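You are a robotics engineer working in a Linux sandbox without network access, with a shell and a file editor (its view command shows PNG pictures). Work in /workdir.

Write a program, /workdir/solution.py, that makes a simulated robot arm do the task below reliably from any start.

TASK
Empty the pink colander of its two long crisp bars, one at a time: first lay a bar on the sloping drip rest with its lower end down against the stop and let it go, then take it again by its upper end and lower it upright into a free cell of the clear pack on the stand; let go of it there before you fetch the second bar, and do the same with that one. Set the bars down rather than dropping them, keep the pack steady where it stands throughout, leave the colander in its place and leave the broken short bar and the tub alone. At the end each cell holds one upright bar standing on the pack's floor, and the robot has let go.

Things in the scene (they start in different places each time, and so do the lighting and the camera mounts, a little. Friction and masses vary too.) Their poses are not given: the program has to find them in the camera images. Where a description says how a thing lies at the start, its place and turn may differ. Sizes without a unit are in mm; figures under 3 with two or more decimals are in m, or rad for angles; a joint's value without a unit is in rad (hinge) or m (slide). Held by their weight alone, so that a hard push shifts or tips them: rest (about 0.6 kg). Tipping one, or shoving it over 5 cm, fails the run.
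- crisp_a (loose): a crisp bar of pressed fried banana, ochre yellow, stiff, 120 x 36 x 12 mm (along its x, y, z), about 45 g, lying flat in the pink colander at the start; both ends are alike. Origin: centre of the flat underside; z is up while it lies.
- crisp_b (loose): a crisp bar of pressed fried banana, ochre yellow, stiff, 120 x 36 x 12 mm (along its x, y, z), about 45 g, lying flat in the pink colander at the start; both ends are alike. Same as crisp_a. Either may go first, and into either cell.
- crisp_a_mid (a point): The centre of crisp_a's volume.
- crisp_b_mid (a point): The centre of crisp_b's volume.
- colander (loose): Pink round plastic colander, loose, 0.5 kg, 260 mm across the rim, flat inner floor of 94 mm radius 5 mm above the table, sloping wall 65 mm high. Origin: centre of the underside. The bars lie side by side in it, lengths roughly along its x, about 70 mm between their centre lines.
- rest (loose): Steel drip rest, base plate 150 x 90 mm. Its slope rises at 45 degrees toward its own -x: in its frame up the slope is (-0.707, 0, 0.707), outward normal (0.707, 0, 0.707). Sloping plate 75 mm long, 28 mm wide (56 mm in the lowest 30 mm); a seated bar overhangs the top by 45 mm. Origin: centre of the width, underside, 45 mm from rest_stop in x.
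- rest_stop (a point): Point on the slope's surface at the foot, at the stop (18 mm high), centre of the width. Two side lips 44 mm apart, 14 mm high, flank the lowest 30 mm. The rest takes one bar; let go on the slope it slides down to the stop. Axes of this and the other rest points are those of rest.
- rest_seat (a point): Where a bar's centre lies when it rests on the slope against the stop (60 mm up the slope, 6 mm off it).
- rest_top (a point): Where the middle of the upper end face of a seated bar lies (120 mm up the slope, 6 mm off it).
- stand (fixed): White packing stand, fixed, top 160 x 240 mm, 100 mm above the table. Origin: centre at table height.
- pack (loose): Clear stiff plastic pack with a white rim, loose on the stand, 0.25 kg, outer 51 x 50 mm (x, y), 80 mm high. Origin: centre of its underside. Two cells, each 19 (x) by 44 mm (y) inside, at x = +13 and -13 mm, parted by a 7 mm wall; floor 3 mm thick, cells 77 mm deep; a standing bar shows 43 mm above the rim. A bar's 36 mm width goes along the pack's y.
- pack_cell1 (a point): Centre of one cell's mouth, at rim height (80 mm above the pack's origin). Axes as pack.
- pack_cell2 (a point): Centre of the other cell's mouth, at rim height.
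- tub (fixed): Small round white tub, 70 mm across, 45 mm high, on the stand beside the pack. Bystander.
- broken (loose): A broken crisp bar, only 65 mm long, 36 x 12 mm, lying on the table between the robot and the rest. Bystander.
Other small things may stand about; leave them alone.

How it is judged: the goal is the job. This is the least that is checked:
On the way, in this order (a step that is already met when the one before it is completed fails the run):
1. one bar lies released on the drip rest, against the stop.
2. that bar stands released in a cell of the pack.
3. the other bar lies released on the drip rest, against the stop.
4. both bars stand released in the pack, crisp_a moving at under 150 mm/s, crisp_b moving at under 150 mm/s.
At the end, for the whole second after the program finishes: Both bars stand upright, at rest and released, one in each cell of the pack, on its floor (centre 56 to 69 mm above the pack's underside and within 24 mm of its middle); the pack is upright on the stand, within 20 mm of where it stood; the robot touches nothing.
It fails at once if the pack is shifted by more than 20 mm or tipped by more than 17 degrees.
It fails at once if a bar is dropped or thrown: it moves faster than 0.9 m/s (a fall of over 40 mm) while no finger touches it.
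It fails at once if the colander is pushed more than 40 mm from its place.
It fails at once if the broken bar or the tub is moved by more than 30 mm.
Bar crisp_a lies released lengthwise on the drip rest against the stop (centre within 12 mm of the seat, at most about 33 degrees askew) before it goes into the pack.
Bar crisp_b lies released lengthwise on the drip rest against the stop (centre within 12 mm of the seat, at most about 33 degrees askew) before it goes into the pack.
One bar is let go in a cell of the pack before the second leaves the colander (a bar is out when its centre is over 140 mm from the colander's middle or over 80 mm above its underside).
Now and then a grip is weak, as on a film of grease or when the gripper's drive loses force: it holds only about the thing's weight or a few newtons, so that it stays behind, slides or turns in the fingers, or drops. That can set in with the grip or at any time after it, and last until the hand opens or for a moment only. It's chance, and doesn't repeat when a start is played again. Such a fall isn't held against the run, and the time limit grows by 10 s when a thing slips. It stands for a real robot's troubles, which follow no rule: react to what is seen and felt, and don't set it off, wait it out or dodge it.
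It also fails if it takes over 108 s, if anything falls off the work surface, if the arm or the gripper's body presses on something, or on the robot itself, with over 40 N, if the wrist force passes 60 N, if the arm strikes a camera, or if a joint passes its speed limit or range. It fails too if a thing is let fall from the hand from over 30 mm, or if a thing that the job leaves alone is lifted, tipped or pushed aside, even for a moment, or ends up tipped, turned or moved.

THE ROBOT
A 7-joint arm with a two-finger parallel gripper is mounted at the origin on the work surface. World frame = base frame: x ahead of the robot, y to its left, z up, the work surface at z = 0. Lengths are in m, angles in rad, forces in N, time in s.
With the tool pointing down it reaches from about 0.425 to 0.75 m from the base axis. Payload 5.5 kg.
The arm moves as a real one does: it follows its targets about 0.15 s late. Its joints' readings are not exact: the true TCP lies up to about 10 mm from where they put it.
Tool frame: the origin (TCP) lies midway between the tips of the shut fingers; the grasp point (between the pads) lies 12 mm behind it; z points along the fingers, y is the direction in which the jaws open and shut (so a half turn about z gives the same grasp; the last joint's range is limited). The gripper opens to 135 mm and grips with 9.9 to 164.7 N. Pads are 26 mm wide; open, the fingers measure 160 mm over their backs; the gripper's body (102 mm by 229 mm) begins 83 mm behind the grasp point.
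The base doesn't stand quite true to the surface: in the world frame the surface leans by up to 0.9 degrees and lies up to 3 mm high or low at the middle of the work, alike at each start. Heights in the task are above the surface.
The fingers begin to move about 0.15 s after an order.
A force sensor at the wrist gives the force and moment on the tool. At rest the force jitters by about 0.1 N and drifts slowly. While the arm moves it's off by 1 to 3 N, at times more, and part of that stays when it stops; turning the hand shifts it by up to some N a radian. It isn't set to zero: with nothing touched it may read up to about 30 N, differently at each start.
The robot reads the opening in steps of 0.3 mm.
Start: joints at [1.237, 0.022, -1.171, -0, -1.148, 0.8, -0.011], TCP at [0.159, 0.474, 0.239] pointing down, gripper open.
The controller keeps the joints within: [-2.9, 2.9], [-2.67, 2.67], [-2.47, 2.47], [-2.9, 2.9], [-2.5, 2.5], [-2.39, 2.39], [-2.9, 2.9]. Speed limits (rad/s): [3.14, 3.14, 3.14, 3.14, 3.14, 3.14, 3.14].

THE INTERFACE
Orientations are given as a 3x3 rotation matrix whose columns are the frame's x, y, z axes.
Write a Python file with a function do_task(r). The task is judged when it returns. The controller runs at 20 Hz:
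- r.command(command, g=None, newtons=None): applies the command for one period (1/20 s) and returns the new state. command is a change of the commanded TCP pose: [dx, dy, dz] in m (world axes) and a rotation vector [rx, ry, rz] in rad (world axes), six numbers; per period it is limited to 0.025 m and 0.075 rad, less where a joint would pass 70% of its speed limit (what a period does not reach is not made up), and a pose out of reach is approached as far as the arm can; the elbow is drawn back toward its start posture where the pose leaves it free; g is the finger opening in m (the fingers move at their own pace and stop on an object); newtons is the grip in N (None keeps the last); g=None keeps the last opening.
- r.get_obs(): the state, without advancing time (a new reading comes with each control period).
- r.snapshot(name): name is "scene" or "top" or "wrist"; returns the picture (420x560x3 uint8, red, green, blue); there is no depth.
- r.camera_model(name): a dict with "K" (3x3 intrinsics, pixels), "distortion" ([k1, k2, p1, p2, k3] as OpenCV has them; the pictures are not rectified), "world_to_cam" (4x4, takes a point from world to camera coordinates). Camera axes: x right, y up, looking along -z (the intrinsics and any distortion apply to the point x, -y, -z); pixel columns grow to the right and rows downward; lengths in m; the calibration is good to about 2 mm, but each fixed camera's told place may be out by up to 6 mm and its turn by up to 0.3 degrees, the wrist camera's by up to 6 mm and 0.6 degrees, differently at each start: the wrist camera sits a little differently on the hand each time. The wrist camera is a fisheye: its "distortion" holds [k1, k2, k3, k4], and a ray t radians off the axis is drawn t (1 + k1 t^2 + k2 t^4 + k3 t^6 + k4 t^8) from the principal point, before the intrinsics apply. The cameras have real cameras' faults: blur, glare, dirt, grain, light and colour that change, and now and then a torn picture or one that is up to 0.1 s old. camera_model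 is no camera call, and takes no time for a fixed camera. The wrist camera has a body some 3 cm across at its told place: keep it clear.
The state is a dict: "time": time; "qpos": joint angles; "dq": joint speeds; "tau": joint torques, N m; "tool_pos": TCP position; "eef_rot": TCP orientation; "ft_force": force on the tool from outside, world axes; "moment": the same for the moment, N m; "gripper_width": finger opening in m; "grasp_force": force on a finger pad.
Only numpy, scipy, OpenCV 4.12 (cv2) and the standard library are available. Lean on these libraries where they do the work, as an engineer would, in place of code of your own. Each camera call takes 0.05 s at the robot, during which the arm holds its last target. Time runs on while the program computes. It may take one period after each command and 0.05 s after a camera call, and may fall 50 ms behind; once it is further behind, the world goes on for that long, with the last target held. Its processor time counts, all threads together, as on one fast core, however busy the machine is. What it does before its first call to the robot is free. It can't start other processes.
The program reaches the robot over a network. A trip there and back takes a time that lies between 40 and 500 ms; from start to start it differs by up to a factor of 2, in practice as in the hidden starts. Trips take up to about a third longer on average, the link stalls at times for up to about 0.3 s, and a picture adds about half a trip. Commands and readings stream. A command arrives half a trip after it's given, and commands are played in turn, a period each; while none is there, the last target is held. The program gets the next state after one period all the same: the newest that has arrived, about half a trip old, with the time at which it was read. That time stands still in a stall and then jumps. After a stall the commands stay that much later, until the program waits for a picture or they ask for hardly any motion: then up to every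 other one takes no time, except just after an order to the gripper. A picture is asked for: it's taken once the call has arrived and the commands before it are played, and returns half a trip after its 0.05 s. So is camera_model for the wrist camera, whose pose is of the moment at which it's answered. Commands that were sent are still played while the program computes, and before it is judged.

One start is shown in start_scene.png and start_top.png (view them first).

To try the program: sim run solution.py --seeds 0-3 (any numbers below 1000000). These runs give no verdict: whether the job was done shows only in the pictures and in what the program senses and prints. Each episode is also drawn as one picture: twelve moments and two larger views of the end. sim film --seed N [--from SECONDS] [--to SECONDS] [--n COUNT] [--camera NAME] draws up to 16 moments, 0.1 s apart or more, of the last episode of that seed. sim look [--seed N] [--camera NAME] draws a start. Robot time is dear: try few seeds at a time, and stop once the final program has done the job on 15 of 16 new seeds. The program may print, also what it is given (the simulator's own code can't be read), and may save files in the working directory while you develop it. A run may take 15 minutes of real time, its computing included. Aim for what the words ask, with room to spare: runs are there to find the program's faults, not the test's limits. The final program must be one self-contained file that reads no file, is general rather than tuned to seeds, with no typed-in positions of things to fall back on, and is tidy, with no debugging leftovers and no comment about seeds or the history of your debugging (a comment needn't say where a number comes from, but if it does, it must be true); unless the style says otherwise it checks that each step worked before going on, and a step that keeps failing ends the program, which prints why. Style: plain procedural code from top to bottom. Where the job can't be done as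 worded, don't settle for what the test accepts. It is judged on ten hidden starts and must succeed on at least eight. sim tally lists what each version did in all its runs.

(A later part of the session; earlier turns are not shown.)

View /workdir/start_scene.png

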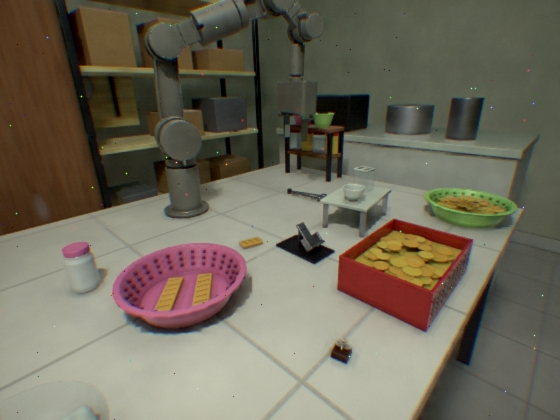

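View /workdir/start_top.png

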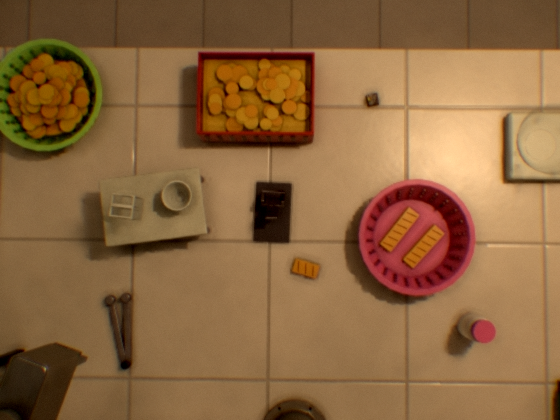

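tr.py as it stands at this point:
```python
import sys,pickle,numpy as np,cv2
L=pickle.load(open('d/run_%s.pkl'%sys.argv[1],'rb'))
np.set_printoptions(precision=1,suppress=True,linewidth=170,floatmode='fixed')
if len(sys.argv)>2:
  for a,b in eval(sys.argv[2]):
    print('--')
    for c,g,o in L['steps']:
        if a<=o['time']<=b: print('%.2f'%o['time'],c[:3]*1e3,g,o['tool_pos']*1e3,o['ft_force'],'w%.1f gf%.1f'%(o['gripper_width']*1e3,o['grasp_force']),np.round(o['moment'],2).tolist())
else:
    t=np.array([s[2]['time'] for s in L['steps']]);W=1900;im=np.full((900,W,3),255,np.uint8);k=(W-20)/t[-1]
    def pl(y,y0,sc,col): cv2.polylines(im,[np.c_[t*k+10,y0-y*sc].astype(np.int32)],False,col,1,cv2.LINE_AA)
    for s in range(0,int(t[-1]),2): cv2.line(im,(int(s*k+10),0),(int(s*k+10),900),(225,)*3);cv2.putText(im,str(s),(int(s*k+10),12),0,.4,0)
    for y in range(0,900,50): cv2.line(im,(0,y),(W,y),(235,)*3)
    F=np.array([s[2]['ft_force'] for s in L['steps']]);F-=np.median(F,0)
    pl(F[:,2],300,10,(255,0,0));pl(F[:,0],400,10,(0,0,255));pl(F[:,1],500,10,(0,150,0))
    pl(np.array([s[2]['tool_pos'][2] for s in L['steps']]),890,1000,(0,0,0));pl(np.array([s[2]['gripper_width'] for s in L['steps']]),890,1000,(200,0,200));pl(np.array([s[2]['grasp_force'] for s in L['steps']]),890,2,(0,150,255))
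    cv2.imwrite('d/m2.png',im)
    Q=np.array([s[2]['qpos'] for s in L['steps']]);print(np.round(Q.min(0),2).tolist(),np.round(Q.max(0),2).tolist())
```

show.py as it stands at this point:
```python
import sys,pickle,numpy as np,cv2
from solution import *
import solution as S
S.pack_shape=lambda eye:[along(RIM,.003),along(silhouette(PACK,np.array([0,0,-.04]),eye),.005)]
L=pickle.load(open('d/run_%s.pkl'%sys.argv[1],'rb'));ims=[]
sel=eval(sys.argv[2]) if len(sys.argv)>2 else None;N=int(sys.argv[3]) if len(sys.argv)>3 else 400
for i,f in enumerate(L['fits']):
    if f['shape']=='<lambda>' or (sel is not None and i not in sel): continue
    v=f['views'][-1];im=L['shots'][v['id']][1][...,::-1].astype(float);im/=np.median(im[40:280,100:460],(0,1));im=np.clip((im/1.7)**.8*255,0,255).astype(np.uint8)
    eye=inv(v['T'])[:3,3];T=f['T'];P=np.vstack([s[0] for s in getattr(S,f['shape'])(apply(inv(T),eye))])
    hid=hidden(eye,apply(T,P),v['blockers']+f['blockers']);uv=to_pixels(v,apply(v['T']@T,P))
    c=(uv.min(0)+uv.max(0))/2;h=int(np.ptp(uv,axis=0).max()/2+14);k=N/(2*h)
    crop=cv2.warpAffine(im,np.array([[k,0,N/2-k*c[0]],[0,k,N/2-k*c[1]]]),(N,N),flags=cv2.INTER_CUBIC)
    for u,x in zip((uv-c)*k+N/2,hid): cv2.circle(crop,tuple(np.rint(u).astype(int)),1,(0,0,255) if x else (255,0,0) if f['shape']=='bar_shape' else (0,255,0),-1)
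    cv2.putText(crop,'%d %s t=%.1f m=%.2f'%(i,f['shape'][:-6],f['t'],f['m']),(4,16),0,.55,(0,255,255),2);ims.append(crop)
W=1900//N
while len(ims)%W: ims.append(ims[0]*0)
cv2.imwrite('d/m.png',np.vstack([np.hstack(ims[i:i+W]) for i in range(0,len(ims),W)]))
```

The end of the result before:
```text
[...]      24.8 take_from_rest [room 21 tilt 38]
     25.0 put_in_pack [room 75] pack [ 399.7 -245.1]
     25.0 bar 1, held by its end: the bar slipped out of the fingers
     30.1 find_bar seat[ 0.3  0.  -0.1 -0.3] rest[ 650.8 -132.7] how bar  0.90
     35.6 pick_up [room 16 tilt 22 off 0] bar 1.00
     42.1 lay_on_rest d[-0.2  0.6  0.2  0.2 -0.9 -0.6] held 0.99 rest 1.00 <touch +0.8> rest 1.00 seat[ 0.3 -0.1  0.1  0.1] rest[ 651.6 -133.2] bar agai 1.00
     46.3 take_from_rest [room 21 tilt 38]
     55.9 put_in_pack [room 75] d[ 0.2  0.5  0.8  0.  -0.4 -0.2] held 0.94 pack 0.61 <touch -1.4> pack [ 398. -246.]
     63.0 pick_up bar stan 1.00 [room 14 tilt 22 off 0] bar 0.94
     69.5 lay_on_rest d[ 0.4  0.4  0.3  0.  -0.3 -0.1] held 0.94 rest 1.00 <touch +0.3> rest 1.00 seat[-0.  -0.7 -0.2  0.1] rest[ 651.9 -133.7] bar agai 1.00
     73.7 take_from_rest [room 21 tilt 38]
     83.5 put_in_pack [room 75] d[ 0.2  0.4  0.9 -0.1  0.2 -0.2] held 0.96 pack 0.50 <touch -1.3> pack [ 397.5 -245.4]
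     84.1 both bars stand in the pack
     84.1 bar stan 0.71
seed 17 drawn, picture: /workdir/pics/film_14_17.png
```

```bash
cd /workdir; python3 tr.py 17 "[(23.8,25.2)]"; python3 tr.py 3; python3 tr.py 3 "[(53,59.5)]" | awk 'NR%4==0'; python3 show.py 3 "[i for i,f in enumerate(L['fits']) if f['by']!='pack' or f['m']>.44]" 310
```

View /workdir/d/m2.png

View /workdir/d/m.png

View /workdir/pics/film_14_17.png

```text
--
23.83 [0.0 0.0 0.0] None [ 635.4 -114.5  102.8] [18.8  1.4 -5.0] w58.6 gf0.0 [0.42, 1.66, -0.72]
23.88 [0.0 0.0 0.0] None [ 634.9 -114.8  102.5] [18.8  1.5 -5.1] w51.9 gf0.0 [0.42, 1.66, -0.72]
23.93 [0.0 0.0 0.0] None [ 634.7 -114.9  102.2] [18.6  1.5 -5.2] w44.5 gf0.0 [0.42, 1.66, -0.71]
23.98 [0.0 0.0 0.0] None [ 634.4 -115.0  102.0] [18.3  2.0 -4.3] w35.8 gf30.0 [0.46, 1.58, -0.65]
24.03 [0.0 0.0 0.0] None [ 634.4 -115.0  101.9] [17.9  2.6 -2.1] w35.8 gf30.0 [0.38, 1.47, -0.67]
24.08 [0.0 0.0 0.0] None [ 634.3 -114.9  101.8] [17.5  3.2 -0.6] w35.8 gf30.0 [0.29, 1.31, -0.63]
24.13 [0.0 0.0 0.0] None [ 634.2 -114.9  101.7] [17.0  3.6  1.2] w35.8 gf30.0 [0.21, 1.15, -0.62]
24.18 [-0.0  0.0  0.7] None [ 634.0 -115.0  101.5] [19.0  1.8 -5.0] w36.0 gf12.6 [0.48, 1.58, -0.64]
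24.23 [-0.0  0.0  1.4] None [ 633.5 -115.3  101.1] [19.1  1.3 -5.1] w36.0 gf2.3 [0.46, 1.62, -0.68]
24.28 [-0.1  0.0  2.1] None [ 633.1 -115.5  100.8] [18.5  1.5 -6.0] w36.0 gf1.2 [0.51, 1.73, -0.71]
24.33 [-0.1  0.0  2.9] None [ 633.1 -115.7  101.0] [18.9  1.4 -5.4] w36.0 gf1.1 [0.45, 1.65, -0.7]
24.38 [-0.1  0.0  3.6] None [ 633.6 -115.5  101.6] [18.9  1.1 -5.3] w36.0 gf1.1 [0.43, 1.68, -0.72]
24.43 [-0.1  0.0  4.3] None [ 634.2 -115.3  102.2] [19.0  1.5 -5.5] w36.0 gf1.1 [0.42, 1.66, -0.72]
24.48 [-0.1  0.0  4.3] None [ 634.5 -115.4  102.9] [18.9  1.3 -5.7] w36.0 gf1.1 [0.42, 1.69, -0.72]
24.53 [-0.1  0.0  3.6] None [ 634.7 -115.5  103.7] [18.7  1.2 -5.8] w36.0 gf1.1 [0.43, 1.7, -0.72]
24.58 [-0.1  0.0  2.9] None [ 635.0 -115.8  105.0] [18.6  1.5 -5.1] w36.0 gf1.1 [0.43, 1.71, -0.74]
24.62 [-0.0  0.0  2.1] None [ 635.5 -116.0  106.4] [18.6  1.3 -5.3] w36.0 gf1.1 [0.42, 1.71, -0.75]
24.68 [-0.0 -0.0  1.4] None [ 636.4 -116.4  109.2] [19.4  1.1 -6.2] w36.0 gf1.1 [0.44, 1.72, -0.75]
24.73 [-0.0 -0.0  0.7] None [ 637.2 -116.6  112.1] [19.1  1.2 -5.8] w36.0 gf1.1 [0.39, 1.68, -0.74]
24.77 [ 0.0 -0.0  0.0] None [ 637.5 -116.5  116.1] [19.9  1.4 -4.7] w36.0 gf1.1 [0.4, 1.63, -0.73]
24.82 [0.0 0.0 0.0] None [ 636.9 -116.2  119.9] [19.1  1.0 -4.7] w36.0 gf1.1 [0.41, 1.65, -0.72]
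24.88 [-0.0 -0.1  2.9] None [ 636.2 -115.7  124.0] [19.1  1.7 -4.8] w36.0 gf1.1 [0.41, 1.66, -0.72]
24.93 [-0.1 -0.0  5.7] None [ 635.8 -115.4  127.1] [18.6  1.4 -4.9] w35.8 gf1.1 [0.41, 1.65, -0.71]
24.98 [-0.2  0.0  8.6] None [ 635.6 -115.3  129.6] [18.9  1.3 -4.9] w31.0 gf0.0 [0.4, 1.63, -0.71]
25.02 [-0.3  0.1 11.1] None [ 635.4 -115.2  131.2] [19.0  1.4 -5.2] w15.1 gf0.0 [0.39, 1.63, -0.71]
25.07 [0.0 0.0 0.0] 0.054 [ 635.2 -115.1  132.4] [19.1  1.9 -4.8] w5.3 gf0.0 [0.4, 1.64, -0.71]
25.13 [0.0 0.0 0.0] None [ 635.0 -115.2  133.2] [19.3  1.7 -5.4] w1.6 gf0.0 [0.43, 1.68, -0.72]
25.18 [0.0 0.0 0.0] None [ 634.7 -115.2  134.5] [19.2  1.4 -6.2] w0.5 gf0.0 [0.46, 1.71, -0.72]
[-0.6, -0.87, -2.24, -0.28, -1.29, 0.03, -0.42] [1.24, 0.66, -0.31, 0.31, -0.64, 1.55, 1.45]
53.12 [ 0.0 -0.0 -0.7] None [607.9 277.3 279.9] [ 5.9 -1.0 -0.2] w36.0 gf10.0 [-0.38, -0.23, -0.06]
53.32 [ 0.0 -0.0 -0.7] None [607.9 277.3 276.9] [ 6.1 -0.9 -0.2] w36.0 gf10.0 [-0.38, -0.23, -0.06]
53.52 [ 0.0 -0.0 -0.7] None [607.9 277.4 273.9] [ 6.0 -1.4 -0.4] w36.0 gf10.0 [-0.37, -0.23, -0.06]
53.72 [ 0.0 -0.0 -0.3] None [608.4 276.6 270.9] [ 5.9 -1.4 -0.3] w36.0 gf10.0 [-0.38, -0.23, -0.06]
53.92 [ 0.1 -0.0 -2.5] None [608.6 276.2 268.1] [ 6.0 -1.3 -0.6] w36.0 gf10.0 [-0.38, -0.23, -0.06]
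54.12 [ 0.1 -0.0 -2.5] None [608.7 276.1 265.5] [ 5.8 -1.1  0.3] w36.0 gf10.0 [-0.38, -0.22, -0.06]
54.32 [ 0.0 -0.0 -2.5] None [608.9 276.0 256.7] [ 6.5 -0.7 -0.3] w36.0 gf10.0 [-0.38, -0.23, -0.07]
54.52 [ 0.0 -0.0 -2.5] None [609.1 276.0 246.7] [ 5.9 -1.5 -0.2] w36.0 gf10.0 [-0.38, -0.23, -0.06]
54.72 [ 0.0 -0.0 -2.5] None [609.3 276.0 236.8] [ 6.3 -0.5 -0.7] w36.0 gf10.0 [-0.38, -0.22, -0.06]
54.92 [ 0.0 -0.0 -2.5] None [609.5 275.9 226.8] [ 6.2 -1.1 -0.1] w36.0 gf10.0 [-0.38, -0.23, -0.06]
55.12 [ 0.0 -0.0 -1.7] None [609.7 275.8 216.8] [ 6.2 -0.8 -0.6] w36.0 gf10.0 [-0.38, -0.23, -0.07]
55.32 [-0.0 -0.0 -0.1] None [609.9 275.7 206.9] [ 5.9 -1.5 -0.2] w36.0 gf10.0 [-0.38, -0.22, -0.06]
55.52 [-0.0 -0.0 -0.2] None [609.9 275.7 202.5] [ 5.9 -1.0 -0.5] w36.0 gf10.0 [-0.38, -0.23, -0.06]
55.72 [ 0.0 -0.0 -0.2] None [609.9 275.7 201.9] [ 6.0 -1.3 -0.2] w36.0 gf10.0 [-0.39, -0.22, -0.06]
55.92 [ 0.0 -0.0 -0.2] None [610.0 275.7 201.5] [ 6.1 -1.0 -0.3] w36.0 gf10.0 [-0.38, -0.22, -0.06]
56.12 [ 0.0 -0.0 -0.2] None [610.0 275.7 201.1] [ 5.9 -1.2 -0.4] w36.0 gf10.0 [-0.39, -0.22, -0.06]
56.32 [ 0.0 -0.0 -0.2] None [610.0 275.7 200.7] [ 5.9 -1.2 -0.3] w36.0 gf10.0 [-0.38, -0.22, -0.06]
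56.52 [ 0.0 -0.0 -0.2] None [610.2 275.7 200.3] [ 6.0 -1.2  1.2] w36.0 gf10.0 [-0.32, -0.14, -0.06]
56.72 [ 0.0 -0.0 -0.2] None [610.3 275.8 200.0] [ 5.7 -1.4  1.2] w36.0 gf10.0 [-0.37, -0.03, -0.03]
56.92 [-0.0 -0.0 -0.2] None [610.2 275.8 197.7] [ 6.4 -1.0  1.2] w36.0 gf10.0 [-0.26, -0.27, -0.08]
57.12 [ 0.0 -0.0 -0.2] None [610.0 275.8 196.2] [ 6.7 -1.1  1.4] w36.0 gf10.0 [-0.25, -0.3, -0.09]
57.32 [ 0.0 -0.0 -0.2] None [610.0 275.8 195.3] [ 6.4 -0.8  1.4] w36.0 gf10.0 [-0.25, -0.29, -0.09]
57.52 [ 0.0 -0.0 -0.2] None [609.9 275.9 194.4] [ 6.5 -1.2  1.3] w36.0 gf10.0 [-0.24, -0.3, -0.09]
57.72 [ 0.0 -0.0 -0.2] None [610.1 275.3 193.5] [ 6.6 -1.1  1.2] w36.0 gf10.0 [-0.25, -0.29, -0.09]
57.92 [ 0.0 -0.0 -0.2] None [610.1 275.3 192.7] [ 6.6 -1.0  1.5] w36.0 gf10.0 [-0.24, -0.28, -0.08]
58.12 [ 0.0 -0.0 -0.2] None [610.1 275.3 191.9] [ 6.5 -1.2  1.4] w36.0 gf10.0 [-0.26, -0.27, -0.08]
58.32 [-0.0 -0.0 -0.1] None [610.1 275.4 191.1] [ 6.4 -1.1  1.5] w36.0 gf10.0 [-0.25, -0.28, -0.08]
58.52 [-0.0 -0.0 -0.0] None [610.1 275.5 190.4] [ 6.5 -1.0  1.3] w36.0 gf10.0 [-0.26, -0.27, -0.08]
58.72 [-0.0 -0.0 -0.0] None [610.0 275.5 190.1] [ 6.4 -1.0  1.5] w36.0 gf10.0 [-0.24, -0.31, -0.09]
58.92 [0.0 0.0 0.0] None [609.9 275.4 189.8] [ 6.4 -1.0  1.4] w36.0 gf10.0 [-0.26, -0.3, -0.08]
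59.11 [0.0 0.0 0.0] None [609.8 275.0 189.7] [ 6.2 -1.1  0.1] w39.2 gf0.0 [-0.35, -0.22, -0.06]
59.31 [-0.1  0.0  2.1] None [609.5 274.8 189.7] [ 6.1 -1.1  0.3] w53.8 gf0.0 [-0.35, -0.21, -0.06]
```

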